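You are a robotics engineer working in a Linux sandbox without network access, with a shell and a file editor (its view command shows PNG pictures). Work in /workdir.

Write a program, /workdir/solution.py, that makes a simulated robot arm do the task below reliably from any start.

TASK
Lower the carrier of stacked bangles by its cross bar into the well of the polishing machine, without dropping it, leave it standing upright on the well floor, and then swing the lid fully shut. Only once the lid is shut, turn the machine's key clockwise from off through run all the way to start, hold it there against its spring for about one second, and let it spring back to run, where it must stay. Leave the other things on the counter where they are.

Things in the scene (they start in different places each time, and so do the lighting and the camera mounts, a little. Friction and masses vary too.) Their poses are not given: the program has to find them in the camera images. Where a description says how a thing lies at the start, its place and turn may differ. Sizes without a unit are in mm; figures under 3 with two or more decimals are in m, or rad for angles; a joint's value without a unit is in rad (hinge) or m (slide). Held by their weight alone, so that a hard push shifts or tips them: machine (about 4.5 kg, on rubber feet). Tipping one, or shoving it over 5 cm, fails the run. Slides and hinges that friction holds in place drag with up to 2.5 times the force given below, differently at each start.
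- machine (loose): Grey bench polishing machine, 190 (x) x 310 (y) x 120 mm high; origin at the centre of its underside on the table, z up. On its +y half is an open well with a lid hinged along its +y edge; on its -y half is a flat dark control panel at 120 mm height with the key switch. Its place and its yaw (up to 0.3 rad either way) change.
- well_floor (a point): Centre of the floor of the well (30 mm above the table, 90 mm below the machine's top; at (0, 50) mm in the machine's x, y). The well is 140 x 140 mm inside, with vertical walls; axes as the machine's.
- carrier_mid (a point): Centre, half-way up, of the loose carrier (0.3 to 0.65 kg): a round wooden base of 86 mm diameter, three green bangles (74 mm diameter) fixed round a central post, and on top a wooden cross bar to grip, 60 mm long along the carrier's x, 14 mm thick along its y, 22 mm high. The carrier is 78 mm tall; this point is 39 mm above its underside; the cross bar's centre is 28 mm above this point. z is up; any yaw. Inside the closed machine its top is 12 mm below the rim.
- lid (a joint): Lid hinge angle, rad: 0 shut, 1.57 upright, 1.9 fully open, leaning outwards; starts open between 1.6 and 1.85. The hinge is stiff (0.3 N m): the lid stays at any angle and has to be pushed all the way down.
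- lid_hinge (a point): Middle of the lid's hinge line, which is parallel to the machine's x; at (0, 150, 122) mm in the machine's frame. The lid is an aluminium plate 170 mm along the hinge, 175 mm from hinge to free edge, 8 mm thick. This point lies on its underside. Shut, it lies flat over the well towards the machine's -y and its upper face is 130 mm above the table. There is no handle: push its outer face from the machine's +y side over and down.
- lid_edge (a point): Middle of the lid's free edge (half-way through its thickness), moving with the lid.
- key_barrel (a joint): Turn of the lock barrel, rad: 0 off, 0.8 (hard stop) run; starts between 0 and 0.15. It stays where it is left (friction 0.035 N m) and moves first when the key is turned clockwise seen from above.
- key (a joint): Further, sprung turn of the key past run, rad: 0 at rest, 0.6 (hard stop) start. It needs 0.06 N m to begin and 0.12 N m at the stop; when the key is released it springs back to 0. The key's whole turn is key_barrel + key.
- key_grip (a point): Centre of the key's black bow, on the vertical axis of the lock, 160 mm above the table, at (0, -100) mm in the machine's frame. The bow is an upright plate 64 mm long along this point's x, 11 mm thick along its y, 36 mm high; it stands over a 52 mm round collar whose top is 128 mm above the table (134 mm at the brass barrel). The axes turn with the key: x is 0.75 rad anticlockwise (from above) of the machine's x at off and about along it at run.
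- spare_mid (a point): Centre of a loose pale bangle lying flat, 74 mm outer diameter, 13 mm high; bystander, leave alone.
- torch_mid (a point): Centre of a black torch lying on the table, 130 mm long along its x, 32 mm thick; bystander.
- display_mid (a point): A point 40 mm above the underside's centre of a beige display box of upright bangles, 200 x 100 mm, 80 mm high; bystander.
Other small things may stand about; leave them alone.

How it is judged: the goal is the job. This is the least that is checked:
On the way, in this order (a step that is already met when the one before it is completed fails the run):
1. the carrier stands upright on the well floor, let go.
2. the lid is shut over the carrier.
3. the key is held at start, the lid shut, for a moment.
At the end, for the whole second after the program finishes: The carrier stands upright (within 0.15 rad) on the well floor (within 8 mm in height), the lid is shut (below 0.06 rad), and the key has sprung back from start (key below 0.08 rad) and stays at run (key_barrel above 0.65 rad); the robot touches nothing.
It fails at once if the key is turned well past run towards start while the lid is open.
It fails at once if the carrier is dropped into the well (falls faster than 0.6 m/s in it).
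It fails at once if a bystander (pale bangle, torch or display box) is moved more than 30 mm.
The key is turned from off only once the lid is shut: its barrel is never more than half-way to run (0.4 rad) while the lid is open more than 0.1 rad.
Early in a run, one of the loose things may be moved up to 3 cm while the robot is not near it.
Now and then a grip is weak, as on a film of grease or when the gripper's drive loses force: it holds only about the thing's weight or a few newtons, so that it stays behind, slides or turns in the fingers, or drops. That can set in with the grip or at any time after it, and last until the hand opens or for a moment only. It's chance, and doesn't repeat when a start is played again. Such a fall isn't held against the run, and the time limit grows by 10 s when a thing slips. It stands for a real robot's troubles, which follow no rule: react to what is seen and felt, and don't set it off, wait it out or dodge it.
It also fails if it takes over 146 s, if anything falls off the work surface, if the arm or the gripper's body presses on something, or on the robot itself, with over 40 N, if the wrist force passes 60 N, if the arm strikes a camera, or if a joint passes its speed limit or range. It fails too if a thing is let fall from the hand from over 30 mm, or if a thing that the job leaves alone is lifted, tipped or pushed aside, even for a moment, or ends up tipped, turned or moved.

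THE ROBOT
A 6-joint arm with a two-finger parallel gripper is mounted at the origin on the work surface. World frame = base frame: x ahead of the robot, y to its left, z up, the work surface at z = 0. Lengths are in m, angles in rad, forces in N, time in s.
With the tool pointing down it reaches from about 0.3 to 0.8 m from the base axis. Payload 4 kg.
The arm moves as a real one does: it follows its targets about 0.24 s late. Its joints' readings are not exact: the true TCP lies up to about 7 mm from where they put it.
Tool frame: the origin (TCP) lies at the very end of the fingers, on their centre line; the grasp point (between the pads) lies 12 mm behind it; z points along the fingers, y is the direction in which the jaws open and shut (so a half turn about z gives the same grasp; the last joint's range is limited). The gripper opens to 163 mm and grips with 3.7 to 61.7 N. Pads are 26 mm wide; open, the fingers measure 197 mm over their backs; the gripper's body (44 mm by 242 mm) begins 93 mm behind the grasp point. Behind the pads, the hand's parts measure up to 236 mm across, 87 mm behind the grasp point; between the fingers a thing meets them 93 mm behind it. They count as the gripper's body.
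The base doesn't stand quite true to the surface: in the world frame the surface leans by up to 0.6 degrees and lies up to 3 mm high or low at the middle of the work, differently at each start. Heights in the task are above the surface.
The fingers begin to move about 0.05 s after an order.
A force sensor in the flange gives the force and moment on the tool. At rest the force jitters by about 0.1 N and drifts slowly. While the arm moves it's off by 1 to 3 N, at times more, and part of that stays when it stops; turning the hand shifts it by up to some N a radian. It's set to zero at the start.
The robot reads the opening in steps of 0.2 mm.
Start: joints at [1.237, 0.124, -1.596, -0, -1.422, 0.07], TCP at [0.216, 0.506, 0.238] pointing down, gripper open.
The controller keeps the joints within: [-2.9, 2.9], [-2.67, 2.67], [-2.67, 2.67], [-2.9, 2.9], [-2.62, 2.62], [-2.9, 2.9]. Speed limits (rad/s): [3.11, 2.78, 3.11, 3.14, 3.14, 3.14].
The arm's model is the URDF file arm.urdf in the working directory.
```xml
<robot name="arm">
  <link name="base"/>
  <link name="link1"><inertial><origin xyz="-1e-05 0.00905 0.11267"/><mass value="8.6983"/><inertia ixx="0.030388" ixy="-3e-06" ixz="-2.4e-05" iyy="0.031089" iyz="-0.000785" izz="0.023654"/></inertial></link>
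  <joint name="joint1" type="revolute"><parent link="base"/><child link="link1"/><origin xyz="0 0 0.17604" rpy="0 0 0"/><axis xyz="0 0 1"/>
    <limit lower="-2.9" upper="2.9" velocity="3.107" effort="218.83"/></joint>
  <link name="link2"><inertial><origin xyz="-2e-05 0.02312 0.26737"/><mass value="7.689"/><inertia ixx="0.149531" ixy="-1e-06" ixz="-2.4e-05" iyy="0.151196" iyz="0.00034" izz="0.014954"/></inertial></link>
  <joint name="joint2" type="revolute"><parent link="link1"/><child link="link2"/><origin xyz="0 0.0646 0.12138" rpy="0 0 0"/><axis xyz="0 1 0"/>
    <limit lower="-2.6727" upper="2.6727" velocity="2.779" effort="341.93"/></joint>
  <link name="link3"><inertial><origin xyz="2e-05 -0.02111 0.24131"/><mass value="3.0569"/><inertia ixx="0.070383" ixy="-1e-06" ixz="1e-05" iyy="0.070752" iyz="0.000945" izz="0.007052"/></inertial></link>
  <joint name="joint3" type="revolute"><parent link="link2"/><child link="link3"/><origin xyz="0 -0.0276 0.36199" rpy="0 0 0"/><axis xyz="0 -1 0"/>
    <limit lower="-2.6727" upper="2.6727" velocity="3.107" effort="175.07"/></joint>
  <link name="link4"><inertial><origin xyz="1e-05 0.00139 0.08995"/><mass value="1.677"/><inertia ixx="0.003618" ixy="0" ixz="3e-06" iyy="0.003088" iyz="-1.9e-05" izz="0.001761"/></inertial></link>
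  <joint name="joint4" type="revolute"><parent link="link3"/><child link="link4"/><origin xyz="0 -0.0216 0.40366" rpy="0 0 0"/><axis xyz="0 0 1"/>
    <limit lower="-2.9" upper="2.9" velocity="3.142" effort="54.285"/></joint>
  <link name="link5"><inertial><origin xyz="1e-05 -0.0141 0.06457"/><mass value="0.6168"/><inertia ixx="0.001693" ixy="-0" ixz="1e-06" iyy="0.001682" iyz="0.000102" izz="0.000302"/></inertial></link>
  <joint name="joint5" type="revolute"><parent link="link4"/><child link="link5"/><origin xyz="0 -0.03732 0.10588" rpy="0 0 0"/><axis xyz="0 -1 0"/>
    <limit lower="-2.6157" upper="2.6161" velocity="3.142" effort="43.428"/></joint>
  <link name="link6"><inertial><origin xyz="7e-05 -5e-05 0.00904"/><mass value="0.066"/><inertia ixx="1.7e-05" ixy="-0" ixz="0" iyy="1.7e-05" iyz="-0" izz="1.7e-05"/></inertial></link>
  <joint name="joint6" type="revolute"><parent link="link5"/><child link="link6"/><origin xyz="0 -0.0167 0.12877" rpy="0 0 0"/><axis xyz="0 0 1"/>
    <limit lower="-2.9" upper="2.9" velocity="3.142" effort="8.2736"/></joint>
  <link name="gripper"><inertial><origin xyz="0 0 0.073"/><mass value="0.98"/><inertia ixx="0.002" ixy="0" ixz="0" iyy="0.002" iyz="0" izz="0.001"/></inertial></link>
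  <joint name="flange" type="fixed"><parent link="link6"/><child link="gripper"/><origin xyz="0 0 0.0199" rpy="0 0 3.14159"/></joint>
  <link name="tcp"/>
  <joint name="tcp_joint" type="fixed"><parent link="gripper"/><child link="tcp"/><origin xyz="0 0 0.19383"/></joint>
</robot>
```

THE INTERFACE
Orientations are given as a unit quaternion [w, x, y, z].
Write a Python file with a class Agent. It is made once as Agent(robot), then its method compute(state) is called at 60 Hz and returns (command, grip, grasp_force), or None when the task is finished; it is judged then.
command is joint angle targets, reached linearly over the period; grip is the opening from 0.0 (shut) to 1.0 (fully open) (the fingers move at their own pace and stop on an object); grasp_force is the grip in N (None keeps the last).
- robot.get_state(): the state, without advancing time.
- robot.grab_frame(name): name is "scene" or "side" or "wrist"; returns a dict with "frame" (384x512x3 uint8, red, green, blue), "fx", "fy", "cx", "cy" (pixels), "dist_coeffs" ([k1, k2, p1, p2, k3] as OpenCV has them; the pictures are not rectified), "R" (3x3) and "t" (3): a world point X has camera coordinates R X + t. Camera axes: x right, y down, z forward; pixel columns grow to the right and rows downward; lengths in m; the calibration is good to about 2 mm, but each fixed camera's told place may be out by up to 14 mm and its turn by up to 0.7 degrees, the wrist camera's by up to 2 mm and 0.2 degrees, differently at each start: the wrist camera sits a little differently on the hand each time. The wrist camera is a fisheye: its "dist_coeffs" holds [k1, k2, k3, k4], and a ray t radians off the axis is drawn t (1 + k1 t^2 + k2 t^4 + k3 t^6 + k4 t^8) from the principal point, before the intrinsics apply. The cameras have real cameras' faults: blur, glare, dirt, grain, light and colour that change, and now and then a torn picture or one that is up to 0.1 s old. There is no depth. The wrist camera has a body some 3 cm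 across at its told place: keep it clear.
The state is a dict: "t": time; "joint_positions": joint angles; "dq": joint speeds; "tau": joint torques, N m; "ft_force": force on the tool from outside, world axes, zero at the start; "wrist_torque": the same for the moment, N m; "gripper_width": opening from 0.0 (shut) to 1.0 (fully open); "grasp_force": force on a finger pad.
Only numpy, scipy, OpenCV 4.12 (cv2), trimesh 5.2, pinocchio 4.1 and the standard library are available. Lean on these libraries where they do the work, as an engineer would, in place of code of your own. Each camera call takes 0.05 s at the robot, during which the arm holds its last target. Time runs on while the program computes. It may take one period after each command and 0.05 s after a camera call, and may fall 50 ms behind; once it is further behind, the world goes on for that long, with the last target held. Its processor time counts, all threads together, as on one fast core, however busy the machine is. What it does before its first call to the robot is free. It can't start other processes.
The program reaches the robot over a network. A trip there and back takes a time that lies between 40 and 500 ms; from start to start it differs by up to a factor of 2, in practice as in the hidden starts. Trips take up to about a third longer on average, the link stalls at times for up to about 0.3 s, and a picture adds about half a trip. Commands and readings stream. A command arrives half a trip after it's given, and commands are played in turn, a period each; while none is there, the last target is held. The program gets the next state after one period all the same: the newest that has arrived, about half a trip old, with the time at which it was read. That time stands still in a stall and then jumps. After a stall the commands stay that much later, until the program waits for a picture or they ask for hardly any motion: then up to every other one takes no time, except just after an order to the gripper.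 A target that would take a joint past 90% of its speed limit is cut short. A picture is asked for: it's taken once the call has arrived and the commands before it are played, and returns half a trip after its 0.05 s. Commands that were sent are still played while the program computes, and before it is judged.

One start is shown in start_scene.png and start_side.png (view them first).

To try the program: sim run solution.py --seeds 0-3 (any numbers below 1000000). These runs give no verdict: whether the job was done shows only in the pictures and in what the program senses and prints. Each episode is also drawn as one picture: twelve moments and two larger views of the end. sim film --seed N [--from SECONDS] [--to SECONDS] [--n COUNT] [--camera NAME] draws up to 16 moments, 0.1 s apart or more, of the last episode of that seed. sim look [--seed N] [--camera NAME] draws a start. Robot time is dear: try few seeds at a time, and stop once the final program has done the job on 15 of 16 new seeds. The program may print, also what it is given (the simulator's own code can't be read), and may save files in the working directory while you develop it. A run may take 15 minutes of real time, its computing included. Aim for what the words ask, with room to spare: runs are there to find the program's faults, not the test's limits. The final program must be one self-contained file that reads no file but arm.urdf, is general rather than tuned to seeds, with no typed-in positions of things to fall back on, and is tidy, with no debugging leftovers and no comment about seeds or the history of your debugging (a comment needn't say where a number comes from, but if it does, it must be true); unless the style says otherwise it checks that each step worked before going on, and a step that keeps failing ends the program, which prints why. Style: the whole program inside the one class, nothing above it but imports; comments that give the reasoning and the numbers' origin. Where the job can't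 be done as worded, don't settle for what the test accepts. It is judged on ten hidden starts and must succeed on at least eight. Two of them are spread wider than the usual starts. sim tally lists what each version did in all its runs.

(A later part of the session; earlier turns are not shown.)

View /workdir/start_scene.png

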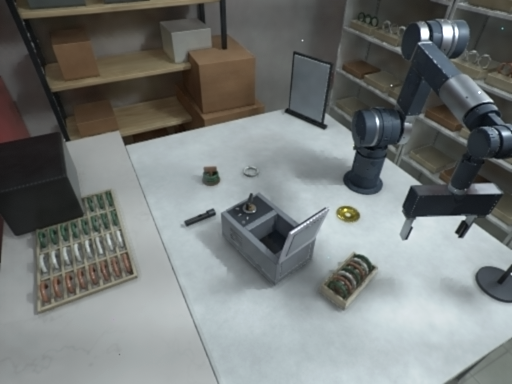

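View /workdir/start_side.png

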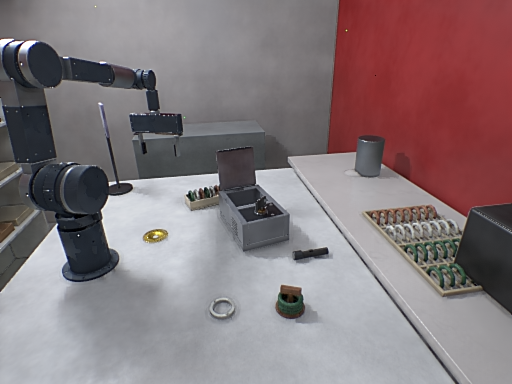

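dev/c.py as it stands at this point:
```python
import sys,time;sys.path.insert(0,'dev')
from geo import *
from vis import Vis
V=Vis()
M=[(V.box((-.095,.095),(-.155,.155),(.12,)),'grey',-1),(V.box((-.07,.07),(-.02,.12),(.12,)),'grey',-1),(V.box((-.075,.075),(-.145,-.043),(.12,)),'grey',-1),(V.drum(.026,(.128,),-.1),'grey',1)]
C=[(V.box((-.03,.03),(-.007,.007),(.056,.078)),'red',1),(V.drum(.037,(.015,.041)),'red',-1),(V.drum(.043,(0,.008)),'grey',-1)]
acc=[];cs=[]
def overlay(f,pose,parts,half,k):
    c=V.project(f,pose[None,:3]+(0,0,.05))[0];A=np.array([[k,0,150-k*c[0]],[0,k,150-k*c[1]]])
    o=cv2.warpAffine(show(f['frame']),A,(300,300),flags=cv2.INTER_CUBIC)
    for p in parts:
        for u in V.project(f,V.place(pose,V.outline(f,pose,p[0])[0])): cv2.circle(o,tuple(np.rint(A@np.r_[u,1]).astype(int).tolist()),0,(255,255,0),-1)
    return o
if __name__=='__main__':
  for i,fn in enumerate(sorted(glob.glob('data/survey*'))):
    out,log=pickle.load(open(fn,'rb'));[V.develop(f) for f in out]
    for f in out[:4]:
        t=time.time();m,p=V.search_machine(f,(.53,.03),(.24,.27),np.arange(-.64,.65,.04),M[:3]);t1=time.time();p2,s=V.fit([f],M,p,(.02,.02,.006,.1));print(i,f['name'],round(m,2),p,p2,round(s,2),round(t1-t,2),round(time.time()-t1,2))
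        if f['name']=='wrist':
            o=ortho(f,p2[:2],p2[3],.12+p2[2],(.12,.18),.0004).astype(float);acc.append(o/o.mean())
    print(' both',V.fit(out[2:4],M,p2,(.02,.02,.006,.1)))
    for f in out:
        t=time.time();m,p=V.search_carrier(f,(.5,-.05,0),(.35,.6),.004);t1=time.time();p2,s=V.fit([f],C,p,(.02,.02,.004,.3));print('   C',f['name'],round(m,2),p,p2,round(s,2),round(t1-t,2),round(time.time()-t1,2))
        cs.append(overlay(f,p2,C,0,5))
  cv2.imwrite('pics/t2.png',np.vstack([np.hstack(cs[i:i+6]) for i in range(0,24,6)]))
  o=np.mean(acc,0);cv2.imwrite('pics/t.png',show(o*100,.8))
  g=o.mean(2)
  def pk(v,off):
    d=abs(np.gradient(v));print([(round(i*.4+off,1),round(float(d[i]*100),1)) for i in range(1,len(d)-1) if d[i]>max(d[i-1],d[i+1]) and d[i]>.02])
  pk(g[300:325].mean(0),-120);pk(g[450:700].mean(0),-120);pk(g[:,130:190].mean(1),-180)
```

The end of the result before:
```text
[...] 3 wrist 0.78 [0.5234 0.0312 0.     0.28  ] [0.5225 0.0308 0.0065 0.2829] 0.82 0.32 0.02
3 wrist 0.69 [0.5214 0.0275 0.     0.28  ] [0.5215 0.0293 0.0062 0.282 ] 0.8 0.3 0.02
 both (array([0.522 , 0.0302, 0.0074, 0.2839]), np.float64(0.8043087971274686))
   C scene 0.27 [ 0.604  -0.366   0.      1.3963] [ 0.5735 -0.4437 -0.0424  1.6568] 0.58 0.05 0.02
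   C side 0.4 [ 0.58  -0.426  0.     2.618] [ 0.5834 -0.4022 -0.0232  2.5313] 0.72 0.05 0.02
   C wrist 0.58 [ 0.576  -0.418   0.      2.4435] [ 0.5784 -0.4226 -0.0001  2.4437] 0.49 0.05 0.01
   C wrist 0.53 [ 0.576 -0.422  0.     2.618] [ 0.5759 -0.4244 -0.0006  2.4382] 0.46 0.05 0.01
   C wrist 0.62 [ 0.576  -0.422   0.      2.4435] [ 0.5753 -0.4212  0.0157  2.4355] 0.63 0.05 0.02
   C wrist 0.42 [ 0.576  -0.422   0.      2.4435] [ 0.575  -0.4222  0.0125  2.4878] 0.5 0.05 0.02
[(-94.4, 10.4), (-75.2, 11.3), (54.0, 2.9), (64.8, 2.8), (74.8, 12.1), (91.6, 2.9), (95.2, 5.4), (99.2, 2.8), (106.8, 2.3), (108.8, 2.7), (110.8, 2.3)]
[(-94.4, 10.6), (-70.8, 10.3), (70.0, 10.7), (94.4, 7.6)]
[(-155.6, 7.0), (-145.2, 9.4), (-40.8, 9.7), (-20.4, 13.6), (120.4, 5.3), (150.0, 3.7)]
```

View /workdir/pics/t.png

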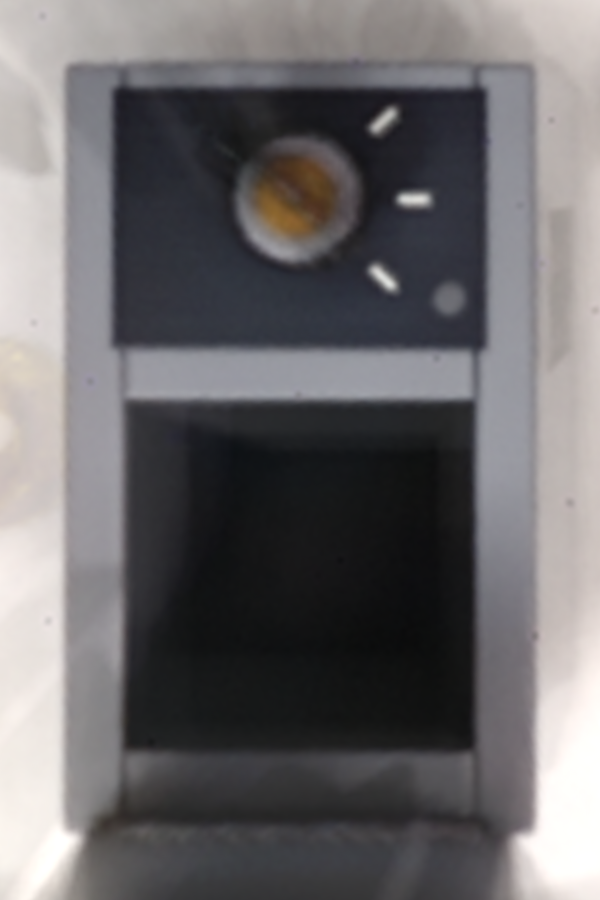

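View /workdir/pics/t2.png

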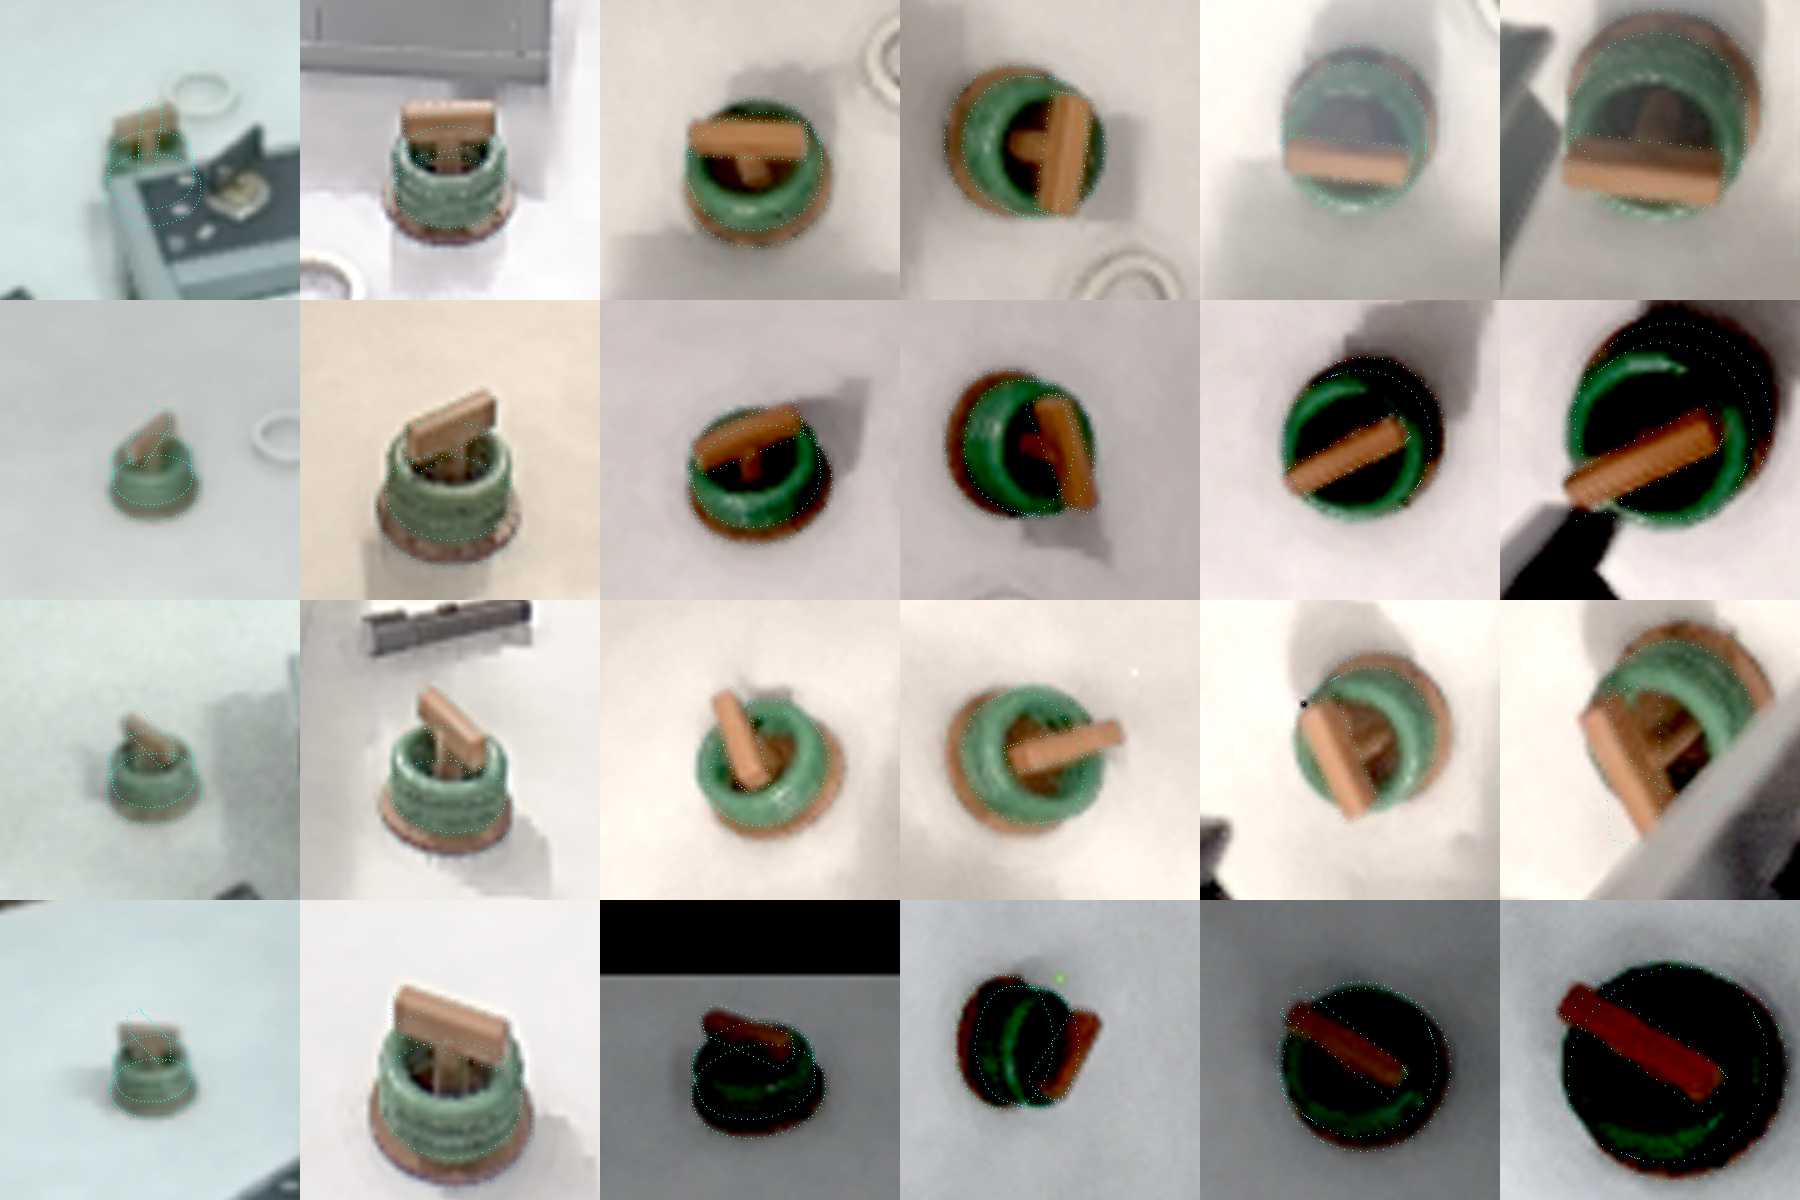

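```bash
cd /workdir; cat > solution.py <<'E'
import cv2
import numpy as np
import pinocchio as pin
from scipy.interpolate import CubicSpline
from scipy.optimize import least_squares


class Agent:
    """Loads the carrier into the polishing machine, shuts the lid and starts the machine with its key.

    The job is one generator that yields once per control period. A pose is (x, y, z, yaw) in m and rad; the hand
    points down and its yaw is that of the tool's x, the side on which the wrist camera sits. Everything is measured
    with that camera, because it shares the arm's error (up to 7 mm), which so drops out of short moves. Sizes come
    from the task's description unless a comment says otherwise.
    """

    RATE = 60
    OPENING = 0.163
    PAD = 0.026
    CLEAR = 0.34  # TCP height that passes over the upright lid (122 + 175 mm) with 4 cm to spare
    TRIES = 4

    WELL = (0.0, 0.05, 0.03)
    KEY = (0.0, -0.1, 0.16)
    KEY_TOP = 0.178
    HINGE_Y, HINGE_Z, LID_THICK = 0.15, 0.122, 0.008
    # Yaw of the bow in the machine's frame: 0.75 at off, then 0.8 to run and 0.6 more to start.
    OFF, RUN, START = 0.75, -0.05, -0.65

    # The bar spans 56 to 78 mm in height and the bangles end near 47 mm (seen in pictures): fingertips at 57 mm
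    # cover the bar and leave about 10 mm for error either way.
    GRASP_HEIGHT = 0.057
    # Two pads at 20 N hold the heaviest carrier (6.4 N) down to a friction of 0.16, and pass 0.5 N m to the key
    # (20 N x 26 mm), which needs 0.12. Yet they give way before a jam could reach the force limits.
    GRIP_FORCE = 20.0

    def __init__(self, robot):
        self.robot = robot
        self.model = pin.buildModelFromUrdf("arm.urdf")
        self.data = self.model.createData()
        self.tcp = self.model.getFrameId("tcp")
        self.state = self.q = self.pose = self.machine = None
        self.grip = 1.0
        self.job = self.run()

        # A part is (corners of a convex body, picture channel, +1 if the channel is higher inside its outline).
        # The panel's size was measured in rectified wrist pictures.
        top = (0.12,)
        self.body = (self.box((-0.095, 0.095), (-0.155, 0.155), top), "grey", -1)
        self.well = (self.box((-0.07, 0.07), (-0.02, 0.12), top), "grey", -1)
        self.panel = (self.box((-0.075, 0.075), (-0.145, -0.041), top), "grey", -1)
        self.collar = (self.drum(0.026, (0.128,)) + (0, self.KEY[1], 0), "grey", 1)
        # Of the bar only the top face is used: its sides are often in black shade.
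        self.bar = (self.box((-0.03, 0.03), (-0.007, 0.007), (0.078,)), "red", 1)
        self.bangles = (self.drum(0.037, (0.015, 0.041)), "red", -1)
        self.stack = (np.vstack([self.drum(0.043, (0, 0.008)), self.bangles[0]]), "grey", -1)

    def compute(self, state):
        self.state = state
        try:
            next(self.job)
        except StopIteration:
            return None
        except RuntimeError as reason:
            self.say(f"giving up: {reason}")
            return None
        return self.q, self.grip, self.GRIP_FORCE

    def say(self, text):
        print(f"{self.state['t']:6.1f} s  {text}")

    # ------------------------------------------------------------------ the job

    def run(self):
        self.q = np.array(self.state["joint_positions"])
        self.pose = self.felt_pose()
        yield from self.load_carrier()
        yield from self.shut_lid()
        yield from self.start_machine()
        self.say("done")

    def load_carrier(self):
        carrier = yield from self.survey()
        for _ in range(self.TRIES):
            if (yield from self.pick(carrier)) and (yield from self.lower_into_well(carrier)):
                if (yield from self.carrier_in_well()):
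                    return
            else:
                yield from self.jaws(0.04 if self.width() < 0.03 else 0.085)
                yield from self.rise(self.CLEAR)
                if (yield from self.carrier_in_well()):
                    return
            carrier = yield from self.survey()
        raise RuntimeError("the carrier could not be stood in the well")

    def survey(self):
        """Finds the machine and returns the carrier's pose, looking down from the middle of the arm's reach."""
        self.grip = 1.0
        machine = carrier = None
        # One picture covers the whole reach; the other places are for whatever the hand or the machine hid in it.
        for x, y in ((0.53, 0.1), (0.6, -0.15), (0.42, -0.15), (0.55, 0.3)):
            yield from self.travel((x, y, 0.4, -np.pi / 2))
            view = yield from self.look()
            if machine is None:
                machine = self.find_machine(view, (0.53, 0, 0, 0), (0.27, 0.33), 0.68)
            if machine is not None:
                self.machine = machine
                carrier = self.find_carrier(view, (0.52, -0.1, machine[2]), (0.32, 0.5), 0.004)
                if carrier is not None:
                    return carrier
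        raise RuntimeError("the machine is not to be seen" if machine is None else "no upright carrier is to be seen")

    def grasp_yaw(self, carrier):
        """Returns the hand's yaw for the bar, and the bar's thickness between the jaws at that yaw.

        Gripping, the hand's body (44 x 242 mm) is lower than the key and the lid. If it would meet them with the
        jaws across the bar, the bar is taken by its ends.
        """
        tall = self.place(self.machine, np.vstack([self.drum(0.033, (0,)) + self.KEY,
                                                   self.box(np.linspace(-0.085, 0.085, 9), (0.14, 0.18, 0.215), (0,))]))
        heading = np.arctan2(carrier[1], carrier[0])
        options = []
        for quarter in range(4):
            yaw = heading + self.wrap(carrier[3] + quarter * np.pi / 2 - heading)
            x, y, _ = self.local((*carrier[:3], yaw), tall).T
            room = np.maximum(abs(x) - 0.022, abs(y) - 0.121).min()
            if room > 0.015 and abs(yaw - heading) < 2.6:
                options.append((quarter % 2, abs(yaw - self.machine[3] + np.pi / 2), yaw))
        if not options:
            raise RuntimeError("the carrier is too close to the key or the lid for the hand")
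        by_ends, _, yaw = min(options)
        return yaw, 0.06 if by_ends else 0.014

    def pick(self, carrier):
        """Grips the bar and lifts the carrier above the key; `carrier` is updated with what is seen up close."""
        self.grip = 0.7
        yaw, thickness = self.grasp_yaw(carrier)
        yield from self.travel((*carrier[:2], self.KEY_TOP + 0.025, yaw))
        for _ in range(self.TRIES):
            seen = self.find_carrier((yield from self.look()), carrier[:3], (0.06, 0.06), 0.002)
            if seen is None:
                continue
            carrier[:] = seen
            yaw, thickness = self.grasp_yaw(carrier)
            # The fit is only trusted from straight above the bar, where a wrong height cannot shift it sideways.
            aligned = np.hypot(*(carrier - self.pose)[:2]) < 0.015 and abs(yaw - self.pose[3]) < 0.25
            if aligned:
                break
            yield from self.move((*carrier[:2], self.pose[2], yaw))
        else:
            self.say("the carrier is not where it was seen")
            return False

        self.grip = (thickness + 0.026) / self.OPENING
        grasp = np.r_[carrier[:2], carrier[2] + self.GRASP_HEIGHT, yaw]
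        yield from self.move(grasp + (0, 0, 0.035, 0))
        yield from self.settle()
        if not (yield from self.move(grasp, 0.04, self.pressed((yield from self.mean_force()), 8))):
            self.say("the fingers met something on the way to the bar")
            return False
        yield from self.settle()
        yield from self.jaws(0)
        if abs(self.width() - thickness) > 0.004:
            self.say(f"the jaws shut to {self.width() * 1000:.1f} mm, which is not the bar")
            return False
        self.held = self.width()
        # 205 mm passes over the key even if the whole bar (22 mm) has slid through the fingers.
        return (yield from self.move(grasp + (0, 0, 0.205, 0), 0.2, self.lost)) and not self.lost()

    def lost(self):
        return abs(self.width() - self.held) > 0.005

    def lower_into_well(self, carrier):
        # Jaws along the hinge keep the hand's long body off the lid; the camera goes on the key's side.
        hover = self.at_machine(*self.WELL[:2], 0, -np.pi / 2)
        hover[2] = self.pose[2]
        if not (yield from self.move(hover, 0.25, self.lost)):
            self.say("the carrier slipped out")
            return False
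        # The machine may have been shifted since the survey.
        yield from self.refresh_machine([self.body, self.well, self.panel, self.collar])
        seated = self.at_machine(*self.WELL[:2], self.WELL[2] + self.GRASP_HEIGHT, -np.pi / 2)
        if self.lost():
            return False
        yield from self.move((*seated[:2], self.pose[2], seated[3]))
        # The fast part ends early enough for a carrier that has slid down in the grip.
        if not (yield from self.move(seated + (0, 0, 0.022, 0), 0.15, self.lost)):
            return False
        yield from self.settle()
        # 2 N is two thirds of the lightest carrier's weight.
        height = yield from self.touch(seated[2] - 0.012, 0.007, 2.0, (yield from self.mean_force()), self.lost)
        if height is None:
            self.say("no floor felt under the carrier")
            return False
        self.say(f"carrier set down {(height - seated[2]) * 1000:+.1f} mm from the expected height")
        # 24 mm of play frees the bar and keeps the fingers' backs off the well's walls.
        yield from self.jaws(self.held + 0.024)
        yield from self.move(self.pose + (0, 0, 0.04, 0), 0.1)
        return True

    def carrier_in_well(self):
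        """Looks straight down into the well for an upright carrier."""
        yield from self.rise(0.22)
        self.grip = 1.0
        for shift in (0.03, 0.0):
            yield from self.travel(self.at_machine(0.0, self.WELL[1] + shift, self.CLEAR if shift else 0.22, -np.pi / 2))
            view = yield from self.look()
            seen = self.find_carrier(view, self.place(self.machine, self.WELL), (0.036, 0.036), 0.002)
            if seen is not None:
                self.say("the carrier stands in the well")
                return True
        return False

    def shut_lid(self):
        """Walks the shut fingers' leading bottom edge along a circle about the hinge, then presses the lid home."""
        radius = 0.145  # 30 mm inside the free edge: the hinge's 0.75 N m at most takes 5 N there

        def pushing(angle):
            y = self.HINGE_Y - radius * np.cos(angle) + self.LID_THICK * np.sin(angle)
            z = self.HINGE_Z + radius * np.sin(angle) + self.LID_THICK * np.cos(angle)
            return self.at_machine(0, y + self.PAD / 2, z, -np.pi / 2)

        for _ in range(self.TRIES):
            # Fully open (1.9 rad), the lid reaches back to y = 215 mm; the fingers come down 2 cm behind that.
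            behind = self.at_machine(0, 0.235 + self.PAD / 2, self.HINGE_Z + radius, -np.pi / 2)
            self.grip = 0.0
            yield from self.travel(behind)
            yield from self.settle()
            free = yield from self.mean_force()
            # The sweep ends 10 mm above the shut lid, more than the error of the machine's height.
            sweep = [self.pose, *(pushing(angle) for angle in np.linspace(np.pi / 2, 0.07, 16))]
            if (yield from self.follow(sweep, 0.1, self.pressed(free, 25))):
                yield from self.settle()
                shut = pushing(0)[2]
                # Only the rim can resist with more than the hinge's 5 N.
                height = yield from self.touch(shut - 0.01, 0.004, 8.0, free)
                if height is not None and height - shut < 0.006:
                    self.say(f"lid shut, {(height - shut) * 1000:+.1f} mm from the expected height")
                    self.machine[2] += height - shut
                    return
            self.say("the lid did not go all the way down")
            yield from self.rise(self.CLEAR)
            self.grip = 1.0
            yield from self.travel(self.at_machine(0, 0, self.CLEAR, -np.pi / 2))
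            yield from self.refresh_machine([self.body, self.panel, self.collar])
        raise RuntimeError("the lid does not shut")

    def centre_on_key(self):
        """Averages the machine's pose as seen at opposite yaws of the hand.

        The camera's 2 mm of mounting error changes sign between the two, so the mean is true to the last joint's
        axis, which must be the key's axis for the turn not to drag the machine about.
        """
        poses = []
        yield from self.rise(self.machine[2] + self.KEY_TOP + 0.03)
        self.grip = 1.0
        for yaw in (-np.pi / 2, np.pi / 2):
            yield from self.move(self.at_machine(*self.KEY[:2], self.KEY_TOP + 0.03, yaw))
            yield from self.refresh_machine([self.body, self.panel, self.collar], 0.0005)
            poses.append(self.machine)
        self.machine = np.mean(poses, axis=0)

    def start_machine(self):
        yield from self.centre_on_key()
        # The barrel starts up to 0.15 past off. Shutting jaws turn the bow to themselves, so gripping at that angle
        # only ever turns it clockwise.
        angle = self.OFF - 0.15
        started = False
        for _ in range(self.TRIES):
            started = (yield from self.turn_key(angle, started)) or started
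            angle = yield from self.see_key()
            self.say(f"the key stands {self.RUN - angle:+.2f} rad from run")
            if started and abs(angle - self.RUN) < 0.1:
                return
        raise RuntimeError("the key does not stay at run" if started else "the key could not be held at start")

    def turn_key(self, angle, only_to_run):
        """Grips the bow, which stands at `angle`, and turns it. Returns whether it was held at start."""
        def hand(yaw, lift=0.0):
            # Fingertips 12 mm below the bow's centre put the pads' middle on it, 14 mm above the barrel.
            return self.at_machine(*self.KEY[:2], self.KEY[2] - 0.012 + lift, yaw)

        self.grip = 0.05 / self.OPENING
        yield from self.move(hand(angle, 0.06))
        yield from self.settle()
        started = False
        if (yield from self.move(hand(angle), 0.06, self.pressed((yield from self.mean_force()), 8))):
            yield from self.settle()
            yield from self.jaws(0)
            bow = self.width()
            if abs(bow - 0.011) > 0.003:
                self.say(f"the jaws shut to {bow * 1000:.1f} mm, which is not the bow")
            elif only_to_run:
                yield from self.move(hand(self.RUN - 0.05), turn_speed=0.9)
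            else:
                # 0.03 rad past the stop covers the error in yaw; the jaws take it up by parting less than 1 mm.
                yield from self.move(hand(self.START - 0.03), turn_speed=0.9)
                yield from self.settle()
                started = yield from self.hold_at_start(bow)
                # Let go at start, the spring's 0.05 J could throw the barrel (0.035 N m) back past run. So the hand
                # gives way to the spring, and lets go for the last 0.05 rad.
                yield from self.move(hand(self.RUN - 0.05), turn_speed=1.2)
            yield from self.settle()
        yield from self.jaws(0.05)
        yield from self.rise(self.machine[2] + self.KEY_TOP + 0.03)
        return started

    def hold_at_start(self, bow):
        short = []
        for _ in range(round(0.55 * self.RATE)):
            # A bow that lags the hand forces the pads apart by their width times the angle.
            lag = max(self.width() - bow, 0) / self.PAD
            short.append(self.wrap(self.felt_pose()[3] - self.machine[3]) + lag - self.START)
            yield
        self.say(f"key held within {max(short):+.3f} rad of start")
        return max(short) < 0.05

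    def see_key(self):
        """The bow's yaw in the machine's frame, seen with the camera on the lock's axis."""
        self.grip = 1.0
        yaw = self.pose[3]
        over = self.at_machine(*self.KEY[:2], self.KEY_TOP + 0.03, 0)
        over[3] = yaw
        over[:2] = self.place(over, (-0.0713, 0.021, 0))[:2]
        yield from self.move(over)
        view = yield from self.look()
        return self.find_bow(view)

    def refresh_machine(self, parts, height_spread=0.004):
        for _ in range(self.TRIES):
            view = yield from self.look()
            seen = self.find_machine(view, self.machine, (0.045, 0.045), 0.16, parts, height_spread)
            if seen is not None:
                self.machine = seen
                return
        raise RuntimeError("the machine is not where it was seen")

    def at_machine(self, x, y, z, yaw):
        return np.r_[self.place(self.machine, (x, y, z)), self.machine[3] + yaw]

    # ------------------------------------------------------------------ motion and touch

    def forward(self, q):
        pin.framesForwardKinematics(self.model, self.data, q)
        return self.data.oMf[self.tcp]

    def felt_pose(self):
        q = np.asarray(self.state["joint_positions"])
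        frame = self.forward(q)
        # With the hand down its yaw is q1 - q6, which tells the whole turns that the rotation matrix cannot.
        rough = q[0] - q[5]
        return np.r_[frame.translation, rough + self.wrap(np.arctan2(frame.rotation[1, 0], frame.rotation[0, 0]) - rough)]

    def inverse(self, pose, q):
        # Far out and high up the hand leans outwards just enough to keep the wrist within 0.845 m of the shoulder,
        # short of the stretched arm's 0.871 m. The shoulder's height and the hand's length are the URDF's.
        out, up, hand = np.hypot(*pose[:2]), pose[2] - 0.2974, 0.3425
        span = np.hypot(out, up)
        widest = np.arccos(np.clip((span ** 2 + hand ** 2 - 0.845 ** 2) / (2 * span * hand), -1, 1))
        lean = max(np.pi / 2 + np.arctan2(up, out) - widest, 0)
        goal = pin.exp3(np.array([pose[1], -pose[0], 0]) * lean / out) @ pin.rpy.rpyToMatrix(np.pi, 0, pose[3])
        for _ in range(30):
            frame = self.forward(q)
            error = np.r_[pose[:3] - frame.translation, pin.log3(goal @ frame.rotation.T)]
            if abs(error).max() < 1e-6:
                if (abs(q) > self.model.upperPositionLimit - 0.03).any():
                    break
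                return q
            q = q + np.linalg.solve(pin.computeFrameJacobian(self.model, self.data, q, self.tcp, pin.LOCAL_WORLD_ALIGNED), error)
        raise RuntimeError(f"the pose {np.round(pose, 3)} is out of reach")

    def follow(self, poses, speed, stop=None, turn_speed=1.9):
        """Follows a polyline with one smooth rise and fall of speed. Returns False if `stop` cut it short."""
        poses = np.array(poses, float)
        steps = np.diff(poses, axis=0)
        times = np.r_[0, np.cumsum(np.linalg.norm(steps / (speed, speed, speed, turn_speed), axis=1) + 1e-6)]
        knots = np.linspace(0, 1, 41)
        path = np.stack([np.interp(knots * times[-1], times, axis) for axis in poses.T], axis=1)
        joints = [self.q]
        for pose in path[1:]:
            joints.append(self.inverse(pose, joints[-1]))
        spline = CubicSpline(knots, joints)
        # The cosine profile peaks at pi / 2 of its mean speed. No joint gets over 1.9 rad/s (the lowest limit is
        # 2.78), and the square root keeps the acceleration of short moves below 1 m/s^2.
        length = np.linalg.norm(steps[:, :3], axis=1).sum()
        duration = max(np.pi / 2 * max(times[-1], abs(spline(knots, 1)).max() / 1.9), np.pi * np.sqrt(length / 2), 0.25)
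        clock, pace = 0.0, 1.0
        while clock < duration and pace > 0:
            if pace < 1 or (stop and stop()):
                pace -= 0.1
            clock = min(clock + max(pace, 0) / self.RATE, duration)
            done = (1 - np.cos(np.pi * clock / duration)) / 2
            self.q = spline(done)
            self.pose = np.array([np.interp(done, knots, axis) for axis in path.T])
            yield
        return pace == 1

    def move(self, pose, speed=0.35, stop=None, turn_speed=1.9):
        return (yield from self.follow([self.pose, pose], speed, stop, turn_speed))

    def rise(self, height):
        if self.pose[2] < height - 0.002:
            yield from self.move((*self.pose[:2], height, self.pose[3]))

    def travel(self, pose):
        """Goes up, across above the lid, and down."""
        yield from self.rise(self.CLEAR)
        yield from self.move((*pose[:2], max(pose[2], self.CLEAR), pose[3]))
        if pose[2] < self.CLEAR:
            yield from self.move(pose)

    def settle(self):
        """Waits until the readings, which trail the commands by up to a second, show the arm at rest on its target."""
        for tick in range(2 * self.RATE):
            miss = abs(self.state["joint_positions"] - self.q).max()
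            if abs(self.state["dq"]).max() < 0.015 and (miss < 0.0015 or tick > self.RATE):
                return
            yield

    def width(self):
        return self.state["gripper_width"] * self.OPENING

    def jaws(self, opening):
        """Orders an opening, and waits until the fingers have it or have stood still on something for a while."""
        self.grip = opening / self.OPENING
        begun = since = self.state["t"]
        last = self.width()
        while abs(self.width() - opening) > 0.001:
            yield
            if abs(self.width() - last) > 0.0003:
                since, last = self.state["t"], self.width()
            # Until a round trip has passed, standing still only means that the order has not arrived.
            answered = since > begun or self.state["t"] - begun > 1.5
            if answered and self.state["t"] - since > 0.3:
                return

    def mean_force(self):
        """The force sensor's offset shifts with every move, so each contact is judged against a fresh mean."""
        readings = []
        for _ in range(8):
            readings.append(self.state["ft_force"])
            yield
        return np.mean(readings, axis=0)

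    def pressed(self, free, limit):
        return lambda: np.linalg.norm(self.state["ft_force"] - free) > limit

    def touch(self, lowest, speed, force, free, stop=None):
        """Creeps down until something pushes back with `force`, and returns the TCP's height then, or None."""
        waited = felt = 0
        while waited < self.RATE and not (stop and stop()):
            felt = felt + 1 if self.state["ft_force"][2] - free[2] > force else 0
            if felt == 3:
                # The commands ran ahead of the readings: take that overshoot back.
                height = self.felt_pose()[2]
                yield from self.move((*self.pose[:2], height, self.pose[3]))
                return height
            if self.pose[2] > lowest:
                self.pose = self.pose - (0, 0, speed / self.RATE, 0)
                self.q = self.inverse(self.pose, self.q)
            else:
                waited += 1
            yield
        return None

    # ------------------------------------------------------------------ geometry

    @staticmethod
    def wrap(angle):
        return (angle + np.pi) % (2 * np.pi) - np.pi

    @staticmethod
    def place(pose, points):
        """Takes points from the frame of `pose` to the world."""
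        c, s = np.cos(pose[3]), np.sin(pose[3])
        return np.asarray(points) @ np.array([[c, s, 0], [-s, c, 0], [0, 0, 1]]) + pose[:3]

    def local(self, pose, points):
        """Takes points from the world to the frame of `pose`."""
        return self.place((0, 0, 0, -pose[3]), np.subtract(points, pose[:3]))

    @staticmethod
    def box(xs, ys, zs):
        return np.array([(x, y, z) for x in xs for y in ys for z in zs], float)

    @staticmethod
    def drum(radius, zs):
        return np.array([(radius * np.cos(a), radius * np.sin(a), z) for a in np.arange(36) * np.pi / 18 for z in zs])

    def grid(self, pose, half, step):
        xs, ys = (np.arange(-round(h / step), round(h / step) + 1) * step for h in half)
        return self.place(pose, np.stack([*np.meshgrid(xs, ys), np.zeros((len(ys), len(xs)))], axis=-1))

    # ------------------------------------------------------------------ vision

    def look(self):
        yield from self.settle()
        view = self.develop(self.robot.grab_frame("wrist"))
        yield
        return view

    @staticmethod
    def develop(view):
        """Adds the channels that the fits use, scaled so that the counter is white whatever the light."""
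        rgb = cv2.GaussianBlur(view["frame"].astype(np.float32), (0, 0), 0.7)
        # The rows below 220 show the hand; the counter is the brightest large thing above them.
        rgb /= np.percentile(rgb[20:220:2, 80:430:2].reshape(-1, 3), 70, axis=0).astype(np.float32) + 1
        red = rgb[..., 0] - rgb[..., 1]  # wood is positive, the bangles are negative, greys are zero
        hue = np.clip(4 * red / (rgb[..., 0] + rgb[..., 1] + 0.1), -1, 1)
        return dict(view, grey=rgb.mean(axis=2), red=red, hue=hue)

    @staticmethod
    def project(view, points):
        """Pixels of world points in the fisheye. OpenCV's version also builds Jacobians, too slow for whole planes."""
        c = points @ view["R"].T + view["t"]
        off_axis = np.hypot(c[..., 0], c[..., 1]) + 1e-12
        angle = np.arctan2(off_axis, c[..., 2])
        drawn = angle * np.polyval([*view["dist_coeffs"][::-1], 1], angle ** 2)
        return c[..., :2] * (drawn / off_axis)[..., None] * (view["fx"], view["fy"]) + (view["cx"], view["cy"])

    @staticmethod
    def sample(image, pixels):
        return cv2.remap(image, pixels.astype(np.float32), None, cv2.INTER_LINEAR, borderMode=cv2.BORDER_REPLICATE)

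    def outline(self, view, pose, corners):
        """Points 4 mm apart on a convex body's silhouette, in its own frame, with their outward normals in the picture."""
        def pixels(points):
            return self.project(view, self.place(pose, points))

        ring = corners[cv2.convexHull(pixels(corners).astype(np.float32), returnPoints=False).ravel()]
        ring = np.vstack([ring, ring[:1]])
        run = np.r_[0, np.cumsum(np.linalg.norm(np.diff(ring, axis=0), axis=1))]
        at = np.arange(0.002, run[-1] - 0.001, 0.004)
        points, ahead, behind = (np.stack([np.interp(at + d, run, axis) for axis in ring.T], axis=1) for d in (0, 0.001, -0.001))
        along = pixels(ahead) - pixels(behind)
        return points, along[:, ::-1] * (1, -1) / (np.linalg.norm(along, axis=1, keepdims=True) + 1e-9)

    def edges(self, view, pose, part, reach):
        """For each outline point, the strongest step of the right sign within `reach` pixels, and a weight for it."""
        corners, channel, sign = part
        steps = np.arange(-reach - 0.5, reach + 0.51, 0.25)
        points, outward = self.outline(view, pose, corners)
        pixels = self.project(view, self.place(pose, points))
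        profile = self.sample(view[channel], pixels[:, None] + steps[:, None] * outward[:, None])
        drop = cv2.GaussianBlur(sign * (profile[:, :-4] - profile[:, 4:]), (5, 3), 1)
        best, height = drop.argmax(axis=1), drop.max(axis=1)
        # A step of 1 % of the counter's brightness per pixel is about the grain; from 4 % it counts in full.
        weight = np.clip(height / 0.04, 0, 1) * (height > 0.01) * (best > 0) * (best < drop.shape[1] - 1)
        return points, outward, pixels + steps[best + 2, None] * outward, weight

    def fit(self, view, parts, guess, spread):
        """Pulls the parts' outlines onto the picture's edges; `spread` says how far the guess may be off.

        Returns the pose and, for each part, the share of its outline that lies within a pixel of an edge.
        """
        pose = guess = np.array(guess, float)
        for reach in (4, 3, 2, 2):
            found = [self.edges(view, pose, part, reach) for part in parts]
            points, outward, seen, weight = (np.concatenate(column) for column in zip(*found))

            def misses(p):
                return ((self.project(view, self.place(p, points)) - seen) * outward).sum(axis=1)

            # Shadows and fingers give false edges, hence Cauchy's loss. The guess's terms are to stay quadratic, so
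            # they go through that loss's inverse first.
            scale = reach / 4
            pose = least_squares(
                lambda p: np.r_[weight * misses(p), np.tile((p - guess) / spread / 8, 64)],
                pose, loss="cauchy", f_scale=scale, x_scale=(1, 1, 1, 10), max_nfev=8).x
        good = (weight > 0.3) & (abs(misses(pose)) < 1)
        return pose, [chunk.mean() for chunk in np.split(good, np.cumsum([len(f[0]) for f in found])[:-1])]

    def find_machine(self, view, near, half, turn, parts=None, height_spread=0.006):
        """Searches within `half` (x, y) and `turn` of the pose `near`, in the picture rectified onto the machine's top."""
        parts = parts or [self.body, self.well, self.panel, self.collar]
        step, margin = 0.003, (0.105, 0.165)

        def slopes(image):
            return np.dstack([cv2.Sobel(image, -1, 1, 0), cv2.Sobel(image, -1, 0, 1)]).astype(np.float32)

        cells = self.grid(np.zeros(4), margin, step)[..., :2]
        drawing = 0
        for corners, _, sign in (part for part in parts if part is not self.collar):
            depth = np.minimum(cells - corners.min(axis=0)[:2], corners.max(axis=0)[:2] - cells)
            drawing = drawing + sign * np.clip(depth / step + 0.5, 0, 1).prod(axis=-1)
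        template = slopes(drawing)
        template /= np.linalg.norm(template, axis=2).sum()
        best, guess = -1, None
        for yaw in near[3] + np.arange(-turn, turn + 0.01, 0.04):
            plane = self.grid((*near[:2], near[2] + 0.12, yaw), np.add(half, margin), step)
            # Only the slopes' directions count, so that one glaring edge cannot outvote the rest.
            seen = slopes(np.log(self.sample(view["grey"], self.project(view, plane)) + 0.1))
            seen /= np.linalg.norm(seen, axis=2, keepdims=True) + 0.3
            _, score, _, (i, j) = cv2.minMaxLoc(cv2.matchTemplate(seen, template, cv2.TM_CCORR))
            if score > best:
                best, guess = score, (*plane[j + cells.shape[0] // 2, i + cells.shape[1] // 2, :2], near[2], yaw)
        pose, support = self.fit(view, parts, guess, (0.02, 0.02, height_spread, 0.1))
        self.note("machine", view, parts, pose, best, support)
        return pose if best > 0.25 and np.mean(support) > 0.4 else None

    def find_carrier(self, view, near, half, step):
        """Searches within `half` (x, y) of the point `near`, at its height, for a wooden bar over a green ring."""
        cells = self.grid(np.zeros(4), (0.06, 0.06), step)
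        radius = np.linalg.norm(cells, axis=2)

        def contrast(image, inside, outside):
            kernel = (inside / inside.sum() - outside / outside.sum()).astype(np.float32)
            return np.maximum(cv2.filter2D(image, -1, kernel), 0)

        plane = self.grid((*near, 0), np.add(half, 0.06), step)
        rim = len(cells) // 2
        inner = np.s_[rim:-rim, rim:-rim]
        low, high = (self.sample(view["hue"], self.project(view, plane + (0, 0, z))) for z in (0.038, 0.074))
        green = contrast(np.maximum(-low, 0), (radius > 0.024) & (radius < 0.037), (radius > 0.045) & (radius < 0.06))
        best, guess = -1, None
        for yaw in np.arange(24) * np.pi / 24:
            x, y, _ = abs(self.local((0, 0, 0, yaw), cells)).transpose(2, 0, 1)
            wood = contrast(high, (x < 0.03) & (y < 0.007), (x < 0.036) & (y > 0.01) & (y < 0.022))
            _, score, _, (i, j) = cv2.minMaxLoc(np.sqrt(green * wood)[inner])
            if score > best:
                best, guess = score, np.r_[plane[inner][j, i], yaw]
        # The carrier is too small to tell its height by its size, so it keeps that of the surface it stands on.
        parts = [self.bar, self.bangles, self.stack]
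        pose, support = self.fit(view, parts, guess, (0.02, 0.02, 0.0002, 0.3))
        self.note("carrier", view, parts, pose, best, support)
        return pose if best > 0.15 and support[0] > 0.35 else None

    def find_bow(self, view):
        """The yaw at which a dark strip of the bow's size stands out most from the collar, barrel and panel."""
        key = self.at_machine(*self.KEY[:2], self.KEY_TOP, 0)
        angles = np.arange(self.START - 0.1, self.OFF + 0.1, 0.01)
        scores = []
        for angle in angles:
            strip = self.grid(key + (0, 0, 0, angle), (0.03, 0.011), 0.001)
            rows = np.sqrt(self.sample(view["grey"], self.project(view, strip)) + 0.02).mean(axis=1)
            scores.append(np.r_[rows[2:5], rows[-5:-2]].mean() - rows[7:-7].mean())
        self.note("bow", view, [], key, angles[np.argmax(scores)], [max(scores)])
        return angles[np.argmax(scores)]

    def note(self, *args):
        pass
E
cat > dev/tail.py <<'E'


import pickle, time
_Base = Agent
class Agent(_Base):
    def __init__(s, robot):
        super().__init__(robot); s.log=[]; s.notes=[]; s.said=[]
    def say(s,text):
        super().say(text); s.said.append((s.state['t'],text))
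    def note(s, what, view, parts, pose, best, support):
        s.notes.append((s.state['t'],what,{k:v for k,v in view.items() if k not in('grey','red','hue')},parts,np.array(pose),best,support,None if s.machine is None else s.machine.copy()))
        print(f"{s.state['t']:6.1f}   {what} {np.round(pose,4)} {best:.2f} {np.round(support,2)}")
    def compute(s, st):
        r=super().compute(st)
        s.log.append((st,s.q.copy(),s.pose.copy(),s.grip))
        if r is None:
            name='data/run_%d.pkl'%(time.time()*1000); print(name)
            pickle.dump((s.log,s.notes,s.said),open(name,'wb'))
        return r
E
cat > dev/go.sh <<'E'
cd /workdir; cat solution.py dev/tail.py > dev/rec.py; sim run dev/rec.py --seeds $1
E
python - <<'E'
import numpy as np, pickle, glob, time
from solution import Agent
np.set_printoptions(precision=4,suppress=True)
a=Agent(None); a.note=lambda w,v,p,pose,b,s:print(w,pose,round(b,2),np.round(s,2))
for fn in sorted(glob.glob('data/survey*')):
    out,log=pickle.load(open(fn,'rb'));v=[a.develop(f) for f in out[2:]]
    t=time.time();m=a.find_machine(v[0],(.53,0,0,0),(.27,.33),.68);print(time.time()-t)
    for f in v: c=a.find_carrier(f,(.52,-.1,m[2]),(.32,.5),.004)
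    print(time.time()-t)
q=log[0][1]
print(a.inverse(np.array([.3,.5,.34,1.1]),q), a.inverse(np.array([.5,.65,.34,1.1]),q), a.forward(a.inverse(np.array([.5,.65,.34,1.1]),q)))
E
```

```text
machine [ 0.5898  0.1252  0.0033 -0.2342] 0.7 [0.83 1.   1.   1.  ]
0.44261693954467773
carrier [ 0.5508 -0.1768  0.0033  2.9894] 0.56 [0.59 0.76 0.99]
carrier [ 0.552  -0.1809  0.0033  2.9649] 0.57 [0.49 0.73 1.  ]
carrier [ 0.5506 -0.1804  0.0033 -0.1065] 0.39 [0.78 0.86 0.83]
carrier [ 0.551  -0.1814  0.0033 -0.0584] 0.48 [0.81 0.75 0.87]
0.7306885719299316
machine [0.4175 0.1346 0.002  0.0583] 0.52 [0.46 0.95 1.   0.83]
0.35967326164245605
carrier [ 0.5748 -0.2549  0.002   0.5457] 0.64 [0.51 0.48 0.95]
carrier [ 0.5753 -0.256   0.002   0.4312] 0.69 [0.57 0.68 0.95]
carrier [ 0.5734 -0.2589  0.002   0.4457] 0.8 [0.97 0.41 0.95]
carrier [ 0.5732 -0.26    0.002   0.4248] 0.77 [0.92 0.37 0.67]
0.6639504432678223
machine [ 0.4996 -0.0281  0.0048 -0.2783] 0.62 [0.68 1.   1.   0.78]
0.3890819549560547
carrier [ 0.6894 -0.1976  0.0048  1.9177] 0.83 [0.78 0.9  0.92]
carrier [ 0.6888 -0.1997  0.0048  2.0008] 0.85 [0.7  0.94 0.98]
carrier [ 0.6895 -0.1986  0.0048  1.8995] 0.45 [0.78 0.76 0.98]
carrier [ 0.6747 -0.2061  0.0048  1.2781] 0.42 [0.46 0.27 0.21]
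0.7147994041442871
machine [0.5225 0.0305 0.0061 0.2834] 0.76 [0.95 0.81 0.97 0.61]
0.3848609924316406
carrier [ 0.5772 -0.4157  0.006   2.5256] 0.56 [0.92 0.35 0.93]
carrier [ 0.5765 -0.4169  0.006   2.5478] 0.52 [0.84 0.38 0.9 ]
carrier [ 0.5757 -0.4218  0.0061  2.5534] 0.61 [0.95 0.32 0.95]
carrier [ 0.5754 -0.4228  0.0061  2.5535] 0.4 [0.76 0.3  0.95]
0.7085781097412109
[ 1.0967  0.2036 -1.3072 -0.     -1.6308 -0.0033] [ 0.9663  0.8059 -0.5116 -0.0097 -1.6341 -0.1353]   R =
 0.442778  0.889184  0.115323
 0.877144 -0.456227   0.14992
  0.18592 0.0347737 -0.981949
  p =  0.5 0.65 0.34
```

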